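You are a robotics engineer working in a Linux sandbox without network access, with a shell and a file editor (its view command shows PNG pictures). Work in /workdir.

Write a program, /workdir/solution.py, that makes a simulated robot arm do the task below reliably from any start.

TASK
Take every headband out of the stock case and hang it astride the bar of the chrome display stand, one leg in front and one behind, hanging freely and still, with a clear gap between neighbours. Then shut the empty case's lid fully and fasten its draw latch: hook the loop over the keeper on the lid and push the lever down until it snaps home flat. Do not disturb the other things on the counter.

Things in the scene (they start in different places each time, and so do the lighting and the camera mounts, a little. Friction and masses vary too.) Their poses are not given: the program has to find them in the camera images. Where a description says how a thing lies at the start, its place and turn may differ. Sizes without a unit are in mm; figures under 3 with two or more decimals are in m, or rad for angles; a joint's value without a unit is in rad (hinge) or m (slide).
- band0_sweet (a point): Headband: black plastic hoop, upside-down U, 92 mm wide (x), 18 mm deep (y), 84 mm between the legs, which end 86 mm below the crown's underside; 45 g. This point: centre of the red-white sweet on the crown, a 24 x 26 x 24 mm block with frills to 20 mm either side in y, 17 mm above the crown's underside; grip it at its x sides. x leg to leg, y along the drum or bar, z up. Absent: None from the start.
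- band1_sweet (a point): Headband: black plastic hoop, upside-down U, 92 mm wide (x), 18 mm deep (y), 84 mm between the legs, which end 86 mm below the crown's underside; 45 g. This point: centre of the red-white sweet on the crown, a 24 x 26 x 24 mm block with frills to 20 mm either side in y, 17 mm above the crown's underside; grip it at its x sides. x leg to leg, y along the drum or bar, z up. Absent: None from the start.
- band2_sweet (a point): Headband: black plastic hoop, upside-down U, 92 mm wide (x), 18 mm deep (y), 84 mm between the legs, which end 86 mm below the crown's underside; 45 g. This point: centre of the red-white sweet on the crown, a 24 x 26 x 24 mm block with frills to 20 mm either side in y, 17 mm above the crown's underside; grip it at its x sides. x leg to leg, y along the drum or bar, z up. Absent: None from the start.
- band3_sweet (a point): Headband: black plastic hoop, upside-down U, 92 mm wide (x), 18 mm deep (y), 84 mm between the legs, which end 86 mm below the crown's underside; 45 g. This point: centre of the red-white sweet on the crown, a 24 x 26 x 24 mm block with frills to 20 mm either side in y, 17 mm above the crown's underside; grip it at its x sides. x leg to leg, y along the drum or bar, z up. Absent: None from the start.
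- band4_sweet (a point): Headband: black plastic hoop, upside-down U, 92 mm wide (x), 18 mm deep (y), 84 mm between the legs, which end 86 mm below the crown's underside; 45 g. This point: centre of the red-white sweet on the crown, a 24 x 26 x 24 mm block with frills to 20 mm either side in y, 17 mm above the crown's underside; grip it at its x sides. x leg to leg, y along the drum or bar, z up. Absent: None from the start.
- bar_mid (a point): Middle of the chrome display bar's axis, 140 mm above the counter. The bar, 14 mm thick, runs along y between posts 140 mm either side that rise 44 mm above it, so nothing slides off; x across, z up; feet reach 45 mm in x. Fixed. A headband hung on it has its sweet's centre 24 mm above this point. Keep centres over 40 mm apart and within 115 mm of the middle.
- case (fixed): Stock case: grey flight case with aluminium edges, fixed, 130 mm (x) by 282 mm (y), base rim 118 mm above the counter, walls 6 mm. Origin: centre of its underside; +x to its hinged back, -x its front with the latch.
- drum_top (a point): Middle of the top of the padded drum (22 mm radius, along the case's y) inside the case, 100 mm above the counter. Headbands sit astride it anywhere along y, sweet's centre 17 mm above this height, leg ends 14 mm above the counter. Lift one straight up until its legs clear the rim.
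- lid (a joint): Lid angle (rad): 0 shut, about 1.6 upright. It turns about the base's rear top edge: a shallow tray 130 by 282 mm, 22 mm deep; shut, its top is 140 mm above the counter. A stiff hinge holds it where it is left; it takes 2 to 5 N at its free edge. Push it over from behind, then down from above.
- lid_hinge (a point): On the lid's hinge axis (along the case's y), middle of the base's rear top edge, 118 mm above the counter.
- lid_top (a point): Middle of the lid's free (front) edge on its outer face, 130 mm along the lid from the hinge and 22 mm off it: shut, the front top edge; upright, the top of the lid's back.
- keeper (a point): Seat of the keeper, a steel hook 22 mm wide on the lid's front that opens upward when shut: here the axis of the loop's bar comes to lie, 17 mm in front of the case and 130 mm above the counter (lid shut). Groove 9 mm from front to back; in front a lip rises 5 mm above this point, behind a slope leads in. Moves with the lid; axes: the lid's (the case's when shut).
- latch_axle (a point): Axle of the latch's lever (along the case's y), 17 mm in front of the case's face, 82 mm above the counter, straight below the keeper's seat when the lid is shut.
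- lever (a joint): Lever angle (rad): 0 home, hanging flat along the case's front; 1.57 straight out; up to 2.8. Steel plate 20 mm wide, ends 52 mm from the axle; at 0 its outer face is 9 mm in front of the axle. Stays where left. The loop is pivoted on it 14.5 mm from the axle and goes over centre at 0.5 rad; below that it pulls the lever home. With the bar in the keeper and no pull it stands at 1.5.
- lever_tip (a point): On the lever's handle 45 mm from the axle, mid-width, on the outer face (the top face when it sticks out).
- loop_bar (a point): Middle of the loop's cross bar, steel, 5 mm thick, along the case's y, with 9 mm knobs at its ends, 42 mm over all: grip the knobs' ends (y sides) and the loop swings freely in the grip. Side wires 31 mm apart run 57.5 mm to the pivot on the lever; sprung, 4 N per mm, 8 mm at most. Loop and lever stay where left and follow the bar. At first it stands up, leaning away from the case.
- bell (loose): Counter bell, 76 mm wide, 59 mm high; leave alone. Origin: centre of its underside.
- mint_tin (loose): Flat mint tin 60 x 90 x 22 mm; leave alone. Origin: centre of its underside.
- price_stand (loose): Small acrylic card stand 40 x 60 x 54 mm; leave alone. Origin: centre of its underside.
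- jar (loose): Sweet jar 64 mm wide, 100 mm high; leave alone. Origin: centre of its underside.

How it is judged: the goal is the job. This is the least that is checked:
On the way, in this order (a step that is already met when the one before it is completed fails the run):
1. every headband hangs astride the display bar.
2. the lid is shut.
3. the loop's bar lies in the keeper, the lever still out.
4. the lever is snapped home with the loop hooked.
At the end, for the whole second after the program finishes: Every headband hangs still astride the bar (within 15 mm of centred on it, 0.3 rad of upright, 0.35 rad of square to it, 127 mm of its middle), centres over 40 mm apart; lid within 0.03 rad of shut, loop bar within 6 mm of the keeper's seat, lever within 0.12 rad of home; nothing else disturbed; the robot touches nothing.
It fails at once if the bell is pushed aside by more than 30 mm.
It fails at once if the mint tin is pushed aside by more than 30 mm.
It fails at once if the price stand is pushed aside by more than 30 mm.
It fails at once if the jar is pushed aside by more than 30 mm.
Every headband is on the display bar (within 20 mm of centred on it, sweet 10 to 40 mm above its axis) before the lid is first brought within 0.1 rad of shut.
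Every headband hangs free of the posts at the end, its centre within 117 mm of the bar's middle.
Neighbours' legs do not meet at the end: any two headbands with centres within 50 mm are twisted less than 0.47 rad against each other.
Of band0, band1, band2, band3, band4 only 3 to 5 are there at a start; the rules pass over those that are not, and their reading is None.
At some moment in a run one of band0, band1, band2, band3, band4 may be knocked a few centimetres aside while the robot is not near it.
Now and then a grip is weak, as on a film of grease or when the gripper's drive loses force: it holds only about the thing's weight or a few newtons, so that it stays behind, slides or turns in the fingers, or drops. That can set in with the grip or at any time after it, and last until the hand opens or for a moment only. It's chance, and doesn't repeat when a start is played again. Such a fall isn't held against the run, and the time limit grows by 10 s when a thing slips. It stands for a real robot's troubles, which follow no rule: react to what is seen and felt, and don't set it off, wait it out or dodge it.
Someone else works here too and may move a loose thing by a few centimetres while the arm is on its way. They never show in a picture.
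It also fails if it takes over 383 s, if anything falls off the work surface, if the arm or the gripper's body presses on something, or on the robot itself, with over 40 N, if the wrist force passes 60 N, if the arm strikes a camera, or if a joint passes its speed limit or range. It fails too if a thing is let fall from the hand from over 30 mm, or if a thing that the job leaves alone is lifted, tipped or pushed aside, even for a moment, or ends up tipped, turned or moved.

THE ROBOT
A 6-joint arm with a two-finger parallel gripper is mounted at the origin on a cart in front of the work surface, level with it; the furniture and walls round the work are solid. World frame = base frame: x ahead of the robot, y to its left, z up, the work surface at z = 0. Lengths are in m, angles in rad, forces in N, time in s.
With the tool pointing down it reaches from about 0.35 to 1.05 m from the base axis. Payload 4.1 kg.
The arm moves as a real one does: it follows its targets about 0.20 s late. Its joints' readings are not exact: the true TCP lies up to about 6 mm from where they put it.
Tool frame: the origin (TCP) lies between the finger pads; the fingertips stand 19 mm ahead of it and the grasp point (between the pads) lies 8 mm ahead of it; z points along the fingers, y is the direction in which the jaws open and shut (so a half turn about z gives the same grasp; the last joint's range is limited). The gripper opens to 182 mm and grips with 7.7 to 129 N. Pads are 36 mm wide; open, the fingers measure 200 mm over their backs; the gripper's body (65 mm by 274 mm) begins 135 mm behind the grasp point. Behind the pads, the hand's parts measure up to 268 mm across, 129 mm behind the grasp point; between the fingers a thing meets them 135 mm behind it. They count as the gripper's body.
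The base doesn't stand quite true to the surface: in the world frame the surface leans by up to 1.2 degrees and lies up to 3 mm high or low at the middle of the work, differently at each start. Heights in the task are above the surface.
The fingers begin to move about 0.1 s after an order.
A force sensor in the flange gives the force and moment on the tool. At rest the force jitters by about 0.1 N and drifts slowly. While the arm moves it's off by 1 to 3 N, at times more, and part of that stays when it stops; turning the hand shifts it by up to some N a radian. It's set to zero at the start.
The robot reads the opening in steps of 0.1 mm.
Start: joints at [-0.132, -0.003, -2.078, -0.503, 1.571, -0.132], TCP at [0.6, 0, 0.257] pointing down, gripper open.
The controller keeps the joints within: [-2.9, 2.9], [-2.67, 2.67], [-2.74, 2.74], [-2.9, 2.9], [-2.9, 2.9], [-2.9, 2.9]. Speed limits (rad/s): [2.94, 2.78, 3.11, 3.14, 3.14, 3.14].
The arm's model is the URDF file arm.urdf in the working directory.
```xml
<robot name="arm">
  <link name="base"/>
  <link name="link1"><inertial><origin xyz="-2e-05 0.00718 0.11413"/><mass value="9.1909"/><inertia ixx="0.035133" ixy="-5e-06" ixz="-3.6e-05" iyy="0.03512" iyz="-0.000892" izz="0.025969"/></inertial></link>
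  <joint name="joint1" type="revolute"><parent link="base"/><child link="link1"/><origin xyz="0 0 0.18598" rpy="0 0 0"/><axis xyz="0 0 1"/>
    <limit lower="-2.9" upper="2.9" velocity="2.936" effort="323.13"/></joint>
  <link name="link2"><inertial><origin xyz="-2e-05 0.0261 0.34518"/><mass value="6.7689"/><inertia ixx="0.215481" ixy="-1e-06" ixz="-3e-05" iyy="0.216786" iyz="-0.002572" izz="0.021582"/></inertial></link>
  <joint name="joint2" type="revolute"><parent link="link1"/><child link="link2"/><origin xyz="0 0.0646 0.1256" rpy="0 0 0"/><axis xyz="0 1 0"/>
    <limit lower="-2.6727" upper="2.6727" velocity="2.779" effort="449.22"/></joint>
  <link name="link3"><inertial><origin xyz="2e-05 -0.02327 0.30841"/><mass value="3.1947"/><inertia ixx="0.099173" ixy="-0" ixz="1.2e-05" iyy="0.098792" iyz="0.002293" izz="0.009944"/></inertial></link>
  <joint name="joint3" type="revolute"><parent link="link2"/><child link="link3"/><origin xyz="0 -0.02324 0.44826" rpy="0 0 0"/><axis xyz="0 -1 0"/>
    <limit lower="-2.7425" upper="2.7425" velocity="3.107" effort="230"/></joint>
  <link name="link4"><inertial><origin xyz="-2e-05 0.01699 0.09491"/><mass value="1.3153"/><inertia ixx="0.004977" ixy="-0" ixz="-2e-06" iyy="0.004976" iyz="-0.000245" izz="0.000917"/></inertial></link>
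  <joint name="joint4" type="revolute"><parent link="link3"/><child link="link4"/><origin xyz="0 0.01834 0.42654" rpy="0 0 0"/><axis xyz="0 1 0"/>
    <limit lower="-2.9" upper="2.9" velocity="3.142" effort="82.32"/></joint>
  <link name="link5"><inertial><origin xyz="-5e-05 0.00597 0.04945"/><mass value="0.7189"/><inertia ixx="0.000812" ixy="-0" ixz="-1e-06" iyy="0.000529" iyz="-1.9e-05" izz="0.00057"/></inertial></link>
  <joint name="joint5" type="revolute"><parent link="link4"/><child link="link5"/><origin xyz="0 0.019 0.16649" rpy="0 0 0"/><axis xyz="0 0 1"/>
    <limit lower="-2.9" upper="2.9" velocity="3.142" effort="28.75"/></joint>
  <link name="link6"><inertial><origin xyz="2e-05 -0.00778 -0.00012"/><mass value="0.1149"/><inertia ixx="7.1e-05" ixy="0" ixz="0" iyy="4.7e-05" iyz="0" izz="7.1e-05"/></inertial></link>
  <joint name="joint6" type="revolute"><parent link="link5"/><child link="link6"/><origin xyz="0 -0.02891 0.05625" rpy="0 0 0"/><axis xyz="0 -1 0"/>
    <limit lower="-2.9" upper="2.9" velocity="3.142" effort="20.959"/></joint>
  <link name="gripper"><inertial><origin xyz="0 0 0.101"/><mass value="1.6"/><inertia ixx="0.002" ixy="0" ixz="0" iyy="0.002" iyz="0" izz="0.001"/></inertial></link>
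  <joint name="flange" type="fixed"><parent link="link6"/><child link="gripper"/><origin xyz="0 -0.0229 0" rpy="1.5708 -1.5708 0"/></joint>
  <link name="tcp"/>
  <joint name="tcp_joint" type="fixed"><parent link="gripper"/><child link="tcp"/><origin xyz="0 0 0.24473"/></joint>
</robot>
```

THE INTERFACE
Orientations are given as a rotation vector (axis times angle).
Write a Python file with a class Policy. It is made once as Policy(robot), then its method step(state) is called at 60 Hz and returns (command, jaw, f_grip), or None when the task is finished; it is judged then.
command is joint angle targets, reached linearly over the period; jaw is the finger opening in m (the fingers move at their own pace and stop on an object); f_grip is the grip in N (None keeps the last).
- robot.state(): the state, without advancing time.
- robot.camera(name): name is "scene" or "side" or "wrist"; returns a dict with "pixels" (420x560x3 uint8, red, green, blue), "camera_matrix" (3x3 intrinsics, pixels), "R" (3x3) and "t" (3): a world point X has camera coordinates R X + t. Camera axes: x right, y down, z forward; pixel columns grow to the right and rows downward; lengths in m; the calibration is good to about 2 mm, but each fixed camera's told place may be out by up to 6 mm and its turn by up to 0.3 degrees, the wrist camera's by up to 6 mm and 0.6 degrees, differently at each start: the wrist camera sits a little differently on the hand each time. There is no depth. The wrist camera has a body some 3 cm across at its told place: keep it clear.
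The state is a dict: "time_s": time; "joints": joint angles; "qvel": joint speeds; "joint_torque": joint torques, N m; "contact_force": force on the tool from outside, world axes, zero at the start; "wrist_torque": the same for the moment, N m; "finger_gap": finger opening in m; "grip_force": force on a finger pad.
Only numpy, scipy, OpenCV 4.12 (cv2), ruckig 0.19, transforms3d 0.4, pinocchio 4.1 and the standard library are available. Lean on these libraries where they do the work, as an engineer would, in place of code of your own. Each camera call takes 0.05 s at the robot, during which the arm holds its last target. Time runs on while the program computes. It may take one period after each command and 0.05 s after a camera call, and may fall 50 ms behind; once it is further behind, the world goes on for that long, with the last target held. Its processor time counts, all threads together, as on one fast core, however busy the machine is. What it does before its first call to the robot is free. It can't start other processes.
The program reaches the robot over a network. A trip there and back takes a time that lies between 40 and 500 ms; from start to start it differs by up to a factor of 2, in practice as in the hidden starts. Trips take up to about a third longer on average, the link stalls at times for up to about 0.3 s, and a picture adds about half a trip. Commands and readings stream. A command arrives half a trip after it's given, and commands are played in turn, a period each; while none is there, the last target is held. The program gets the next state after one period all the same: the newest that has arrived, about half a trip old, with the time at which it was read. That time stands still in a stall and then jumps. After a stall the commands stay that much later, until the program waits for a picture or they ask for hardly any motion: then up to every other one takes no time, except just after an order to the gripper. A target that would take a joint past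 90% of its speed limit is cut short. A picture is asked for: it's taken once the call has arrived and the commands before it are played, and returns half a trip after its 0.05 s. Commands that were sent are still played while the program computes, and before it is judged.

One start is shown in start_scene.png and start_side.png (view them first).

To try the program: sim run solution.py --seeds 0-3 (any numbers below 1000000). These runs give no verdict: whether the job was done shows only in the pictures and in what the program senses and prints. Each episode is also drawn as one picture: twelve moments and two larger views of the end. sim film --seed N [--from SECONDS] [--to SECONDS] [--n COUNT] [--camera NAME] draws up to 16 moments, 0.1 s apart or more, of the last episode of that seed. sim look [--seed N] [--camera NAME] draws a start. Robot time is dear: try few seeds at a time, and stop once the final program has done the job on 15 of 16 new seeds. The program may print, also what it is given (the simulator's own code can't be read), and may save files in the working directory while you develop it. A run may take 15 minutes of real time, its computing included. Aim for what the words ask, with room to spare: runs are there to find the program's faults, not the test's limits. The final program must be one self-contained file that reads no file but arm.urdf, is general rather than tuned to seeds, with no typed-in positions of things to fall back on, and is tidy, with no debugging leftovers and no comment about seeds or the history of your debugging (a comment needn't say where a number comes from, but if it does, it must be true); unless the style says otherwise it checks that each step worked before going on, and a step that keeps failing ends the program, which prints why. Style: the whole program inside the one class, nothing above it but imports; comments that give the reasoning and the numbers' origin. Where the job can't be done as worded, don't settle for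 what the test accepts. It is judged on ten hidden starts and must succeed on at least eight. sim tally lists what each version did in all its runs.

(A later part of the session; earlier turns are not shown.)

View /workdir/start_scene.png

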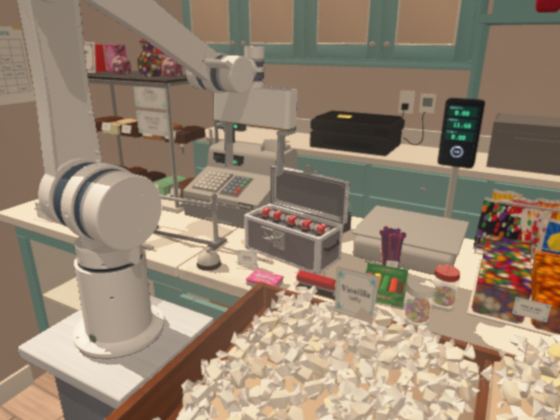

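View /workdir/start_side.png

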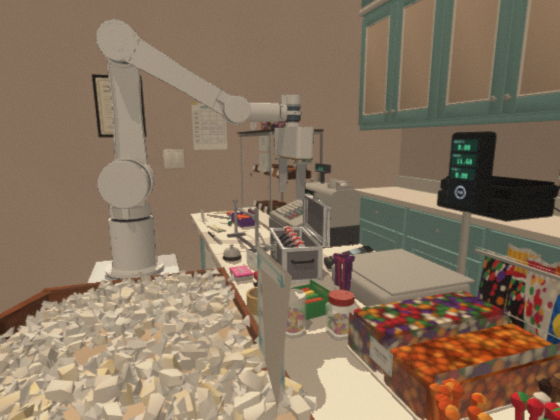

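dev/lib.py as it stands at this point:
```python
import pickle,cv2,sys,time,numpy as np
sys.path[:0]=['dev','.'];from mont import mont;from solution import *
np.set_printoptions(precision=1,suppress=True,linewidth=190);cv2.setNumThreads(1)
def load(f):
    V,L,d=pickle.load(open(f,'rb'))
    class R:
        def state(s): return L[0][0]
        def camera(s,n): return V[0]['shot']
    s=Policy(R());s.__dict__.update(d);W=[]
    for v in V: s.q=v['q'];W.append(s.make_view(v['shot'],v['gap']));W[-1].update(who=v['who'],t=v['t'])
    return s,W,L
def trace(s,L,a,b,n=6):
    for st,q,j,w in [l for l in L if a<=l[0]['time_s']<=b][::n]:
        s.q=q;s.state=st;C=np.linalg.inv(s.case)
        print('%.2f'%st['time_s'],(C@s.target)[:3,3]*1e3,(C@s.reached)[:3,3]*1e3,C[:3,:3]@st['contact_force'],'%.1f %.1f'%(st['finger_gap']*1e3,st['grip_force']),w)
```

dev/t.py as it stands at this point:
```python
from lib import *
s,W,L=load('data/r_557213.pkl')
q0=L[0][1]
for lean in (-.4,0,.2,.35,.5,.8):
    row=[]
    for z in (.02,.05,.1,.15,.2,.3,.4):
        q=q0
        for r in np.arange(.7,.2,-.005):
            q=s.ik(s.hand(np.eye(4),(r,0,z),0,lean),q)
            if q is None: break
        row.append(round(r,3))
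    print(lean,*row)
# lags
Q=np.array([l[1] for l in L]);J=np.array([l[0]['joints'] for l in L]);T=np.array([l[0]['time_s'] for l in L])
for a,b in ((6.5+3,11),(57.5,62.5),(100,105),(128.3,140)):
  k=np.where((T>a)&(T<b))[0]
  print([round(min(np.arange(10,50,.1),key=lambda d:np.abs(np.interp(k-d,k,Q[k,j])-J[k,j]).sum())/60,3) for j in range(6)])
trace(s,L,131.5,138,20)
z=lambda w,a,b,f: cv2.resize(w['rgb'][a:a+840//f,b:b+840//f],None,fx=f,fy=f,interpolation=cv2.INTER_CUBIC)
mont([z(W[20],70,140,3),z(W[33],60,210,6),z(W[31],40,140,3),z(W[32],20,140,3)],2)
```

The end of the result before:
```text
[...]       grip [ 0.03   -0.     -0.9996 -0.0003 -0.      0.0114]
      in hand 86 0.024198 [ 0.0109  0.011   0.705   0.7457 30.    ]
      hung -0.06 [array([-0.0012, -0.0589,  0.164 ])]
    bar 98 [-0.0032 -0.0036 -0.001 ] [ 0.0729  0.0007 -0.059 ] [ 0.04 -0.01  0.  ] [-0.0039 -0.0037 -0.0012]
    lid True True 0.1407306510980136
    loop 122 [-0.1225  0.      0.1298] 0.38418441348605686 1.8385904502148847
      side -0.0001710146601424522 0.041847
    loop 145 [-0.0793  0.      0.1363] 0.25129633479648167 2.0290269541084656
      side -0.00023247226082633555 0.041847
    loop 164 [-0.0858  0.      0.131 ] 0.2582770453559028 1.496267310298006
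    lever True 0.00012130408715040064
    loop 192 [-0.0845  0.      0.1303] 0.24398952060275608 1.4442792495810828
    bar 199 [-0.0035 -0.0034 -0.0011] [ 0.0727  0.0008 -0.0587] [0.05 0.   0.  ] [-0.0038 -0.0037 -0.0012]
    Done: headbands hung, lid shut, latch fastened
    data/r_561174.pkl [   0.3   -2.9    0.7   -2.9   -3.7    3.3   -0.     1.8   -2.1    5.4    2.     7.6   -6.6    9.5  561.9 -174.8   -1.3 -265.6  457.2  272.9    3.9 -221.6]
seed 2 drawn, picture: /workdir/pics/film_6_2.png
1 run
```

```bash
cd /workdir; cat >> dev/lib.py <<'E'
def latch(s,Ws,bars=None):
    ims=[]
    for i,w in enumerate(Ws):
        T=s.to_camera(w,s.CASE);c=s.project(T,(-.098,0,.12)).astype(int)-52
        im=cv2.resize((255*(w['rgb'][c[1]:c[1]+104,c[0]:c[0]+104]/255)**.7).astype('u1'),None,fx=4,fy=4,interpolation=cv2.INTER_CUBIC)
        for b,col in ((s.SEAT,(0,0,255)),)+(((bars[i//4],(255,0,0)),) if bars is not None else ()):
            for y in (-.021,0,.021): cv2.circle(im,tuple(((s.project(T,b+(0,y,0))-c)*4+2).astype(int)),2,col,-1)
        ims.append(im)
    return ims
E
cat > dev/t.py <<'E'
from lib import *
s,W,L=load('data/r_561174.pkl')
Ws=[w for w in W if w['who']=='find_loop']
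bars=[s.locate_loop(Ws[i:i+4],0. if i==12 else None) for i in range(0,16,4)]
mont(latch(s,Ws,bars),4)
t=[l[0]['time_s'] for l in L if np.linalg.norm(l[0]['contact_force'])>8];print(np.unique(np.round(t)))
trace(s,L,51,57,15)
trace(s,L,125,136,20)
trace(s,L,168,183,20)
E
python3 dev/t.py
```

View /workdir/data/m.png

```text
loop 0 [-0.1  0.   0.1] 0.38418441348605686 1.8385904502148847
loop 0 [-0.1  0.   0.1] 0.25129633479648167 2.0290269541084656
loop 0 [-0.1  0.   0.1] 0.2582770453559028 1.496267310298006
loop 0 [-0.1  0.   0.1] 0.24398952060275608 1.4442792495810828
[ 68. 112. 113. 132. 133. 134. 135. 150. 151. 152. 153. 154. 181. 182. 183.]
51.00 [ -5.3 -33.5 302.5] [ -7.3 -47.2 334.8] [-0.9  2.3  0.2] 79.9 0.0 hang_all/next_in_case/look/travel/move/follow/glide
51.24 [ -1.6  -9.1 244.6] [ -1.9 -48.6 333.1] [-1.5  0.   2. ] 50.4 0.0 hang_all/next_in_case/look/travel/move/follow/glide
51.50 [ -0.    1.4 219.7] [  0.2 -31.  283.6] [-2.3  0.5 -0.7] 50.0 0.0 hang_all/next_in_case/look/travel/move/follow/glide
51.75 [ -0.    1.6 219.3] [  1.6 -10.4 233.9] [-1.1  3.2 -0.8] 50.0 0.0 hang_all/next_in_case/look/settle/wait
51.98 [ -0.    1.6 219.3] [  1.3  -2.2 221.9] [-0.8  1.9  0.8] 50.0 0.0 hang_all/next_in_case/look/settle/wait
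52.25 [ -0.    1.6 219.3] [  0.7   1.  220.7] [-0.5  1.9  0.2] 50.0 0.0 hang_all/next_in_case/look/settle
52.93 [ -0.    1.6 218.5] [  0.    1.6 219.2] [-0.7  1.2  0.2] 50.0 0.0 hang_all/transfer/take/move/follow/glide
53.20 [ -0.7   1.3 203.6] [  0.1   1.6 219.1] [-0.8  1.3  0.4] 50.0 0.0 hang_all/transfer/take/move/follow/glide
53.44 [ -1.8   0.9 177. ] [  1.7   2.4 214.2] [-0.7  1.8  0.8] 50.0 0.0 hang_all/transfer/take/move/follow/glide
53.69 [ -2.3   0.7 164.8] [  0.7   7.2 190.9] [-0.2  3.2  1.1] 50.0 0.0 hang_all/transfer/take/move/follow/glide
53.94 [ -2.3   0.7 163.5] [ -3.2   8.1 167.4] [-1.7  1.9 -0.8] 50.0 0.0 hang_all/transfer/take/move/follow/glide
54.17 [ -2.3   0.7 154.6] [ -2.6   6.  164. ] [-1.6  1.6  0.2] 50.1 0.0 hang_all/transfer/take/move/follow/glide
54.44 [ -2.3   0.7 144.7] [ -1.7   1.4 160.1] [-0.5  1.6  0.1] 50.1 0.0 hang_all/transfer/take/move/follow/glide
54.68 [ -2.3   0.7 134.7] [ -2.3   0.7 150. ] [-0.1  1.7  0.2] 50.1 0.0 hang_all/transfer/take/move/follow/glide
54.95 [ -2.3   0.7 129.5] [ -2.3   0.6 139.5] [-1.5  1.5  0.5] 50.1 0.0 hang_all/transfer/take/move/follow/glide
55.20 [ -2.3   0.7 129.5] [ -2.6   0.5 130.7] [-1.2  1.5  0.2] 50.1 0.0 hang_all/transfer/take/settle/wait
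55.44 [ -2.3   0.7 129.5] [ -2.2   0.4 129.7] [-1.2  2.   0.3] 50.1 0.0 hang_all/transfer/take/settle/wait
55.68 [ -2.3   0.7 129.5] [ -2.1   0.4 129.8] [-1.3  1.8  0.4] 50.1 0.0 hang_all/transfer/take/close
55.86 [ -2.3   0.7 129.5] [ -2.1   0.4 129.8] [-1.1  1.8  0.5] 43.1 0.0 hang_all/transfer/take/close
56.17 [ -2.3   0.7 129.5] [ -2.1   0.4 129.8] [-0.8  2.   2.9] 26.8 14.2 hang_all/transfer/take/close
56.72 [ -2.3   0.7 130. ] [ -2.1   0.4 129.6] [-2.   2.4  5. ] 26.8 14.4 hang_all/transfer/carry_to_bar/move/follow/glide
56.98 [ -2.3   0.7 138.1] [ -2.1   0.4 129.6] [-1.8  2.5  5.1] 26.8 14.4 hang_all/transfer/carry_to_bar/move/follow/glide
125.00 [-130.5    0.   152.8] [-130.6    0.   168.3] [-0.2 -1.3 -0.1] 60.1 0.0 fasten_latch/hook_loop/move/follow/glide
125.30 [-130.5    0.   140.7] [-130.5   -0.   156.6] [ 0.1 -1.  -0.8] 60.1 0.0 fasten_latch/hook_loop/move/follow/glide
125.67 [-130.5    0.   139.8] [-130.8    0.1  142.2] [-0.1 -0.4 -0.9] 60.1 0.0 fasten_latch/hook_loop/settle/wait
125.98 [-130.5    0.   139.8] [-130.4   -0.   140. ] [-0.1 -0.4  0.1] 60.1 0.0 fasten_latch/hook_loop/settle/wait
126.34 [-130.5    0.   139.8] [-130.4   -0.   140. ] [-0.1 -0.3 -0.2] 60.1 0.0 fasten_latch/hook_loop/close
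126.63 [-130.5    0.   139.8] [-130.4   -0.1  140. ] [-0.  -1.9  0.1] 41.7 18.1 fasten_latch/hook_loop/close
126.99 [-130.5    0.   139.8] [-130.6   -0.1  139.5] [-0.6 -3.   1. ] 41.8 12.0 fasten_latch/hook_loop/wait
127.33 [-130.5   -0.2  139.8] [-130.6   -0.1  139.5] [-0.8 -2.8  1.1] 41.8 12.0 fasten_latch/hook_loop/follow/glide
127.67 [-130.3   -0.2  139.9] [-130.6   -0.1  139.5] [-0.6 -3.   1.2] 41.8 12.0 fasten_latch/hook_loop/follow/glide
128.00 [-125.6   -0.2  142.5] [-130.6   -0.1  139.5] [-0.7 -3.   1.1] 41.8 12.0 fasten_latch/hook_loop/follow/glide
128.34 [-119.6   -0.2  145.2] [-129.3   -0.1  139.7] [-1.3 -2.5  0.2] 41.8 12.0 fasten_latch/hook_loop/follow/glide
128.67 [-113.5   -0.2  147.2] [-123.6   -0.   143.2] [-0.9 -3.1 -1.9] 41.8 12.0 fasten_latch/hook_loop/follow/glide
128.97 [-110.4   -0.2  147.9] [-117.7   -0.1  145.8] [-1.6 -2.  -2.7] 41.8 12.0 fasten_latch/hook_loop/follow/glide
129.33 [-108.5   -0.2  148.6] [-111.5   -0.2  147.6] [-1.8 -2.4 -1.7] 41.8 12.0 fasten_latch/hook_loop/follow/glide
129.67 [-102.2   -0.2  150.2] [-109.7   -0.2  148.1] [-1.8 -2.4 -2.1] 41.8 12.0 fasten_latch/hook_loop/follow/glide
130.00 [-95.7  -0.2 151.2] [-104.    -0.2  149.8] [-1.5 -1.9 -1.9] 41.8 12.0 fasten_latch/hook_loop/follow/glide
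130.33 [-89.9  -0.2 151.5] [-97.6  -0.2 151. ] [-2.2 -2.2 -1.8] 41.8 12.0 fasten_latch/hook_loop/follow/glide
130.65 [-89.4  -0.2 151.4] [-91.6  -0.2 151.4] [-1.4 -2.9 -2.6] 41.8 12.0 fasten_latch/hook_loop/follow/glide
130.98 [-89.4  -0.2 148.7] [-89.7  -0.2 151.2] [-2.4 -3.5 -1.4] 41.8 12.0 fasten_latch/hook_loop/follow/glide
131.32 [-89.5  -0.2 145.3] [-89.4  -0.3 149.5] [-1.6 -2.1  1.6] 41.8 12.0 fasten_latch/hook_loop/follow/glide
131.68 [-89.5  -0.2 142. ] [-86.1  -0.4 148.5] [-1.1 -0.4  0.5] 41.8 12.0 fasten_latch/hook_loop/follow/glide
131.99 [-86.4  -0.4 147.2] [-85.9  -0.5 146. ] [-9.2  1.5 22. ] 41.8 12.0 fasten_latch/hook_loop/follow/settle/wait
132.32 [-86.4  -0.4 147.2] [-85.8  -0.5 145.4] [-8.7  0.5 21.8] 41.8 12.0 fasten_latch/hook_loop/follow/settle/wait
132.63 [-86.4  -0.4 147.2] [-85.8  -0.5 145.4] [-8.7  0.5 21.7] 41.8 12.0 fasten_latch/hook_loop/follow/settle
133.00 [-86.4  -0.4 147.2] [-85.8  -0.5 145.4] [-8.8  0.6 21.7] 41.8 12.0 fasten_latch/hook_loop/follow/settle
133.33 [-86.4  -0.4 147.2] [-85.8  -0.5 145.4] [-8.8  0.4 21.7] 41.8 12.0 fasten_latch/hook_loop/follow/settle
133.65 [-86.4  -0.4 147.2] [-85.8  -0.5 145.4] [-8.8  0.6 21.5] 41.8 12.0 fasten_latch/hook_loop/settle/wait
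134.00 [-86.4  -0.4 147.2] [-85.8  -0.5 145.4] [-8.8  0.5 21.8] 41.8 12.0 fasten_latch/hook_loop/settle
134.33 [-86.4  -0.4 147.2] [-85.8  -0.6 145.4] [-8.8  0.3 21.9] 41.8 12.0 fasten_latch/hook_loop/settle
134.66 [-86.4  -0.4 147.2] [-85.8  -0.5 145.4] [-8.7  0.6 21.6] 41.8 12.0 fasten_latch/hook_loop/settle
135.00 [-86.4  -0.4 147.2] [-85.8  -0.5 145.4] [-8.7  0.4 21.7] 41.8 12.0 fasten_latch/hook_loop/open_to
135.34 [-86.4  -0.4 147.2] [-86.4  -0.4 144.9] [-0.3 -0.2 -0.2] 56.6 0.0 fasten_latch/hook_loop/open_to
135.68 [-86.4  -0.4 156.8] [-87.6  -0.2 145.7] [-0.1 -0.4 -0.2] 60.1 0.0 fasten_latch/hook_loop/move/follow/glide
136.00 [-86.4  -0.4 175.2] [-87.7  -0.  152.4] [ 0.6 -0.5 -0.6] 60.1 0.0 fasten_latch/hook_loop/move/follow/glide
168.00 [-131.    0.  135.] [-130.9   -0.   135.4] [-0.8  1.8  0. ] 0.4 0.0 fasten_latch/push_lever/settle/wait
168.33 [-131.    0.  135.] [-130.8   -0.   135.5] [-0.7  1.6  0.3] 0.4 0.0 fasten_latch/push_lever/settle
168.68 [-131.    0.  135.] [-131.    -0.   134.9] [-0.9  1.5  0. ] 0.4 0.0 fasten_latch/push_lever/wait
169.02 [-131.     0.   133.9] [-131.     0.   134.9] [-0.6  1.3 -0. ] 0.4 0.0 fasten_latch/push_lever/move/follow/glide
169.35 [-131.    0.  126.] [-130.5   -0.1  134.4] [-1.1  1.8  0.4] 0.4 0.0 fasten_latch/push_lever/move/follow/glide
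169.67 [-131.     0.   117.8] [-131.2   -0.   127.1] [-0.8  2.2  0.2] 0.4 0.0 fasten_latch/push_lever/move/follow/glide
170.02 [-131.     0.   110.4] [-131.    -0.2  118.8] [-0.8  1.7  0.3] 0.4 0.0 fasten_latch/push_lever/move/follow/glide
170.34 [-131.1    0.   109.7] [-131.2   -0.2  111.2] [-0.9  1.4  0.2] 0.4 0.0 fasten_latch/push_lever/follow/glide
170.64 [-131.7    0.   105.8] [-130.9    0.4  110. ] [-1.4  1.9  0.4] 0.4 0.2 fasten_latch/push_lever/follow/glide
171.01 [-132.     0.   100.7] [-131.5    0.5  106.4] [-0.6  1.6  0.5] 0.4 0.2 fasten_latch/push_lever/follow/glide
171.33 [-131.6    0.    95.6] [-131.8    0.6  101.5] [-0.1  1.3  1.6] 0.4 0.5 fasten_latch/push_lever/follow/glide
171.66 [-130.7    0.    90.7] [-131.6    0.5   96.5] [0.1 2.8 2. ] 0.4 0.8 fasten_latch/push_lever/follow/glide
172.02 [-129.2    0.    85.8] [-130.8    0.2   91.2] [-1.   3.5  2.3] 0.4 1.0 fasten_latch/push_lever/follow/glide
172.34 [-127.2    0.    81.1] [-129.4    0.    86.4] [-1.8  3.5  2. ] 0.4 1.2 fasten_latch/push_lever/follow/glide
172.67 [-124.7    0.    76.7] [-127.7    0.1   82.1] [-1.8  1.6  2.4] 0.4 1.1 fasten_latch/push_lever/follow/glide
173.00 [-121.8    0.    72.7] [-125.3    0.3   77.6] [-1.9  0.6  1.6] 0.4 0.9 fasten_latch/push_lever/follow/glide
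173.34 [-118.3    0.    69.1] [-122.4    0.6   73.4] [-2.   0.4  1.3] 0.4 0.6 fasten_latch/push_lever/follow/glide
173.68 [-114.4    0.    65.9] [-119.     0.7   69.7] [-1.8  0.9  1. ] 0.4 0.4 fasten_latch/push_lever/follow/glide
174.02 [-110.3    0.    63.3] [-115.1    0.7   66.4] [-1.   1.4 -0.1] 0.4 0.1 fasten_latch/push_lever/follow/glide
174.32 [-105.9    0.    61.5] [-111.3    0.5   64. ] [-1.   2.1  0.7] 0.4 0.0 fasten_latch/push_lever/follow/glide
174.68 [-104.7    0.    61.1] [-110.9    0.7   59.4] [-0.4  2.  -0.1] 0.4 0.0 fasten_latch/push_lever/press/settle/wait
175.00 [-104.7    0.    61.1] [-105.8   -0.5   60.6] [-1.   1.7  0. ] 0.4 0.0 fasten_latch/push_lever/press/settle/wait
175.33 [-104.7    0.    61.1] [-104.9   -0.7   61. ] [-1.   1.6  0. ] 0.4 0.0 fasten_latch/push_lever/press/settle
175.68 [-104.7    0.    61.1] [-104.7   -0.7   61.1] [-1.   1.9  0.3] 0.4 0.0 fasten_latch/push_lever/press/settle
176.02 [-104.7    0.    61.1] [-104.7   -0.7   61.1] [-1.2  2.   0.1] 0.4 0.0 fasten_latch/push_lever/press/settle
176.34 [-104.6    0.    61.1] [-104.7   -0.7   61.1] [-1.1  1.9  0.2] 0.4 0.0 fasten_latch/push_lever/press/move/follow/glide
176.68 [-104.4    0.    61.1] [-104.7   -0.7   61.1] [-1.1  1.9 -0.1] 0.4 0.0 fasten_latch/push_lever/press/move/follow/glide
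177.01 [-104.1    0.    61.1] [-104.7   -0.7   61.1] [-1.2  1.9  0.1] 0.4 0.0 fasten_latch/push_lever/press/move/follow/glide
177.33 [-103.9    0.    61.1] [-103.6    0.1   61.3] [-1.1  1.7 -0.1] 0.4 0.0 fasten_latch/push_lever/press/move/follow/glide
177.67 [-103.6    0.    61.1] [-103.6    0.1   61.2] [-1.2  1.6 -0.1] 0.4 0.0 fasten_latch/push_lever/press/move/follow/glide
177.99 [-103.3    0.    61.1] [-103.6    0.2   61.2] [-1.3  1.6 -0.1] 0.4 0.0 fasten_latch/push_lever/press/move/follow/glide
178.35 [-103.1    0.    61.1] [-102.3   -0.1   61.9] [-1.1  1.7  0.1] 0.4 0.0 fasten_latch/push_lever/press/move/follow/glide
178.63 [-102.8    0.    61.1] [-102.6   -0.1   61.3] [-1.1  1.9  0.1] 0.4 0.0 fasten_latch/push_lever/press/move/follow/glide
179.00 [-102.5    0.    61.1] [-103.1    0.    60.9] [-1.1  1.8  0.1] 0.4 0.0 fasten_latch/push_lever/press/move/follow/glide
179.34 [-102.3    0.    61.1] [-102.1   -0.2   61.4] [-3.   2.3 -2. ] 0.4 0.9 fasten_latch/push_lever/press/move/follow/glide
179.66 [-102.     0.    61.1] [-102.3   -0.2   61.2] [-1.3  1.8 -0.4] 0.4 0.0 fasten_latch/push_lever/press/move/follow/glide
180.00 [-101.7    0.    61.1] [-102.5   -0.1   60.7] [-1.   1.8  0.1] 0.4 0.0 fasten_latch/push_lever/press/move/follow/glide
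180.30 [-101.5    0.    61.1] [-101.9    0.3   60.9] [-4.4 -1.3  0.1] 0.4 1.8 fasten_latch/push_lever/press/move/follow/glide
180.65 [-101.2    0.    61.1] [-101.9    0.4   60.9] [-4.4 -1.8 -0. ] 0.4 1.8 fasten_latch/push_lever/press/move/follow/glide
181.01 [-101.8    0.3   60.9] [-101.6    0.3   60.8] [-12.2   0.    6.4] 0.4 5.6 fasten_latch/push_lever/press/move/follow/settle/wait
181.34 [-101.8    0.3   60.9] [-101.6    0.3   60.8] [-12.2   0.1   6.3] 0.4 5.6 fasten_latch/push_lever/move/follow/glide
181.68 [-106.8    0.3   67.1] [-101.6    0.3   60.8] [-12.3   0.1   6.3] 0.4 5.6 fasten_latch/push_lever/move/follow/glide
181.97 [-113.6    0.3   75.7] [-101.9    0.5   63.9] [-3.3  2.  -2.8] 0.4 1.7 fasten_latch/push_lever/move/follow/glide
182.34 [-113.8    0.3   80.9] [-111.1    2.7   75.8] [-0.7  1.6  0.2] 0.4 0.0 fasten_latch/find_loop/rise/move/follow/glide
182.67 [-113.8    0.3  123. ] [-116.     2.1   75. ] [-26.3   7.6  20.1] 29.7 12.7 fasten_latch/find_loop/rise/move/follow/glide
182.98 [-113.8    0.3  172.8] [-128.9    4.2   86.9] [-24.9  -0.3 -22.8] 56.1 11.5 fasten_latch/find_loop/rise/move/follow/glide
```

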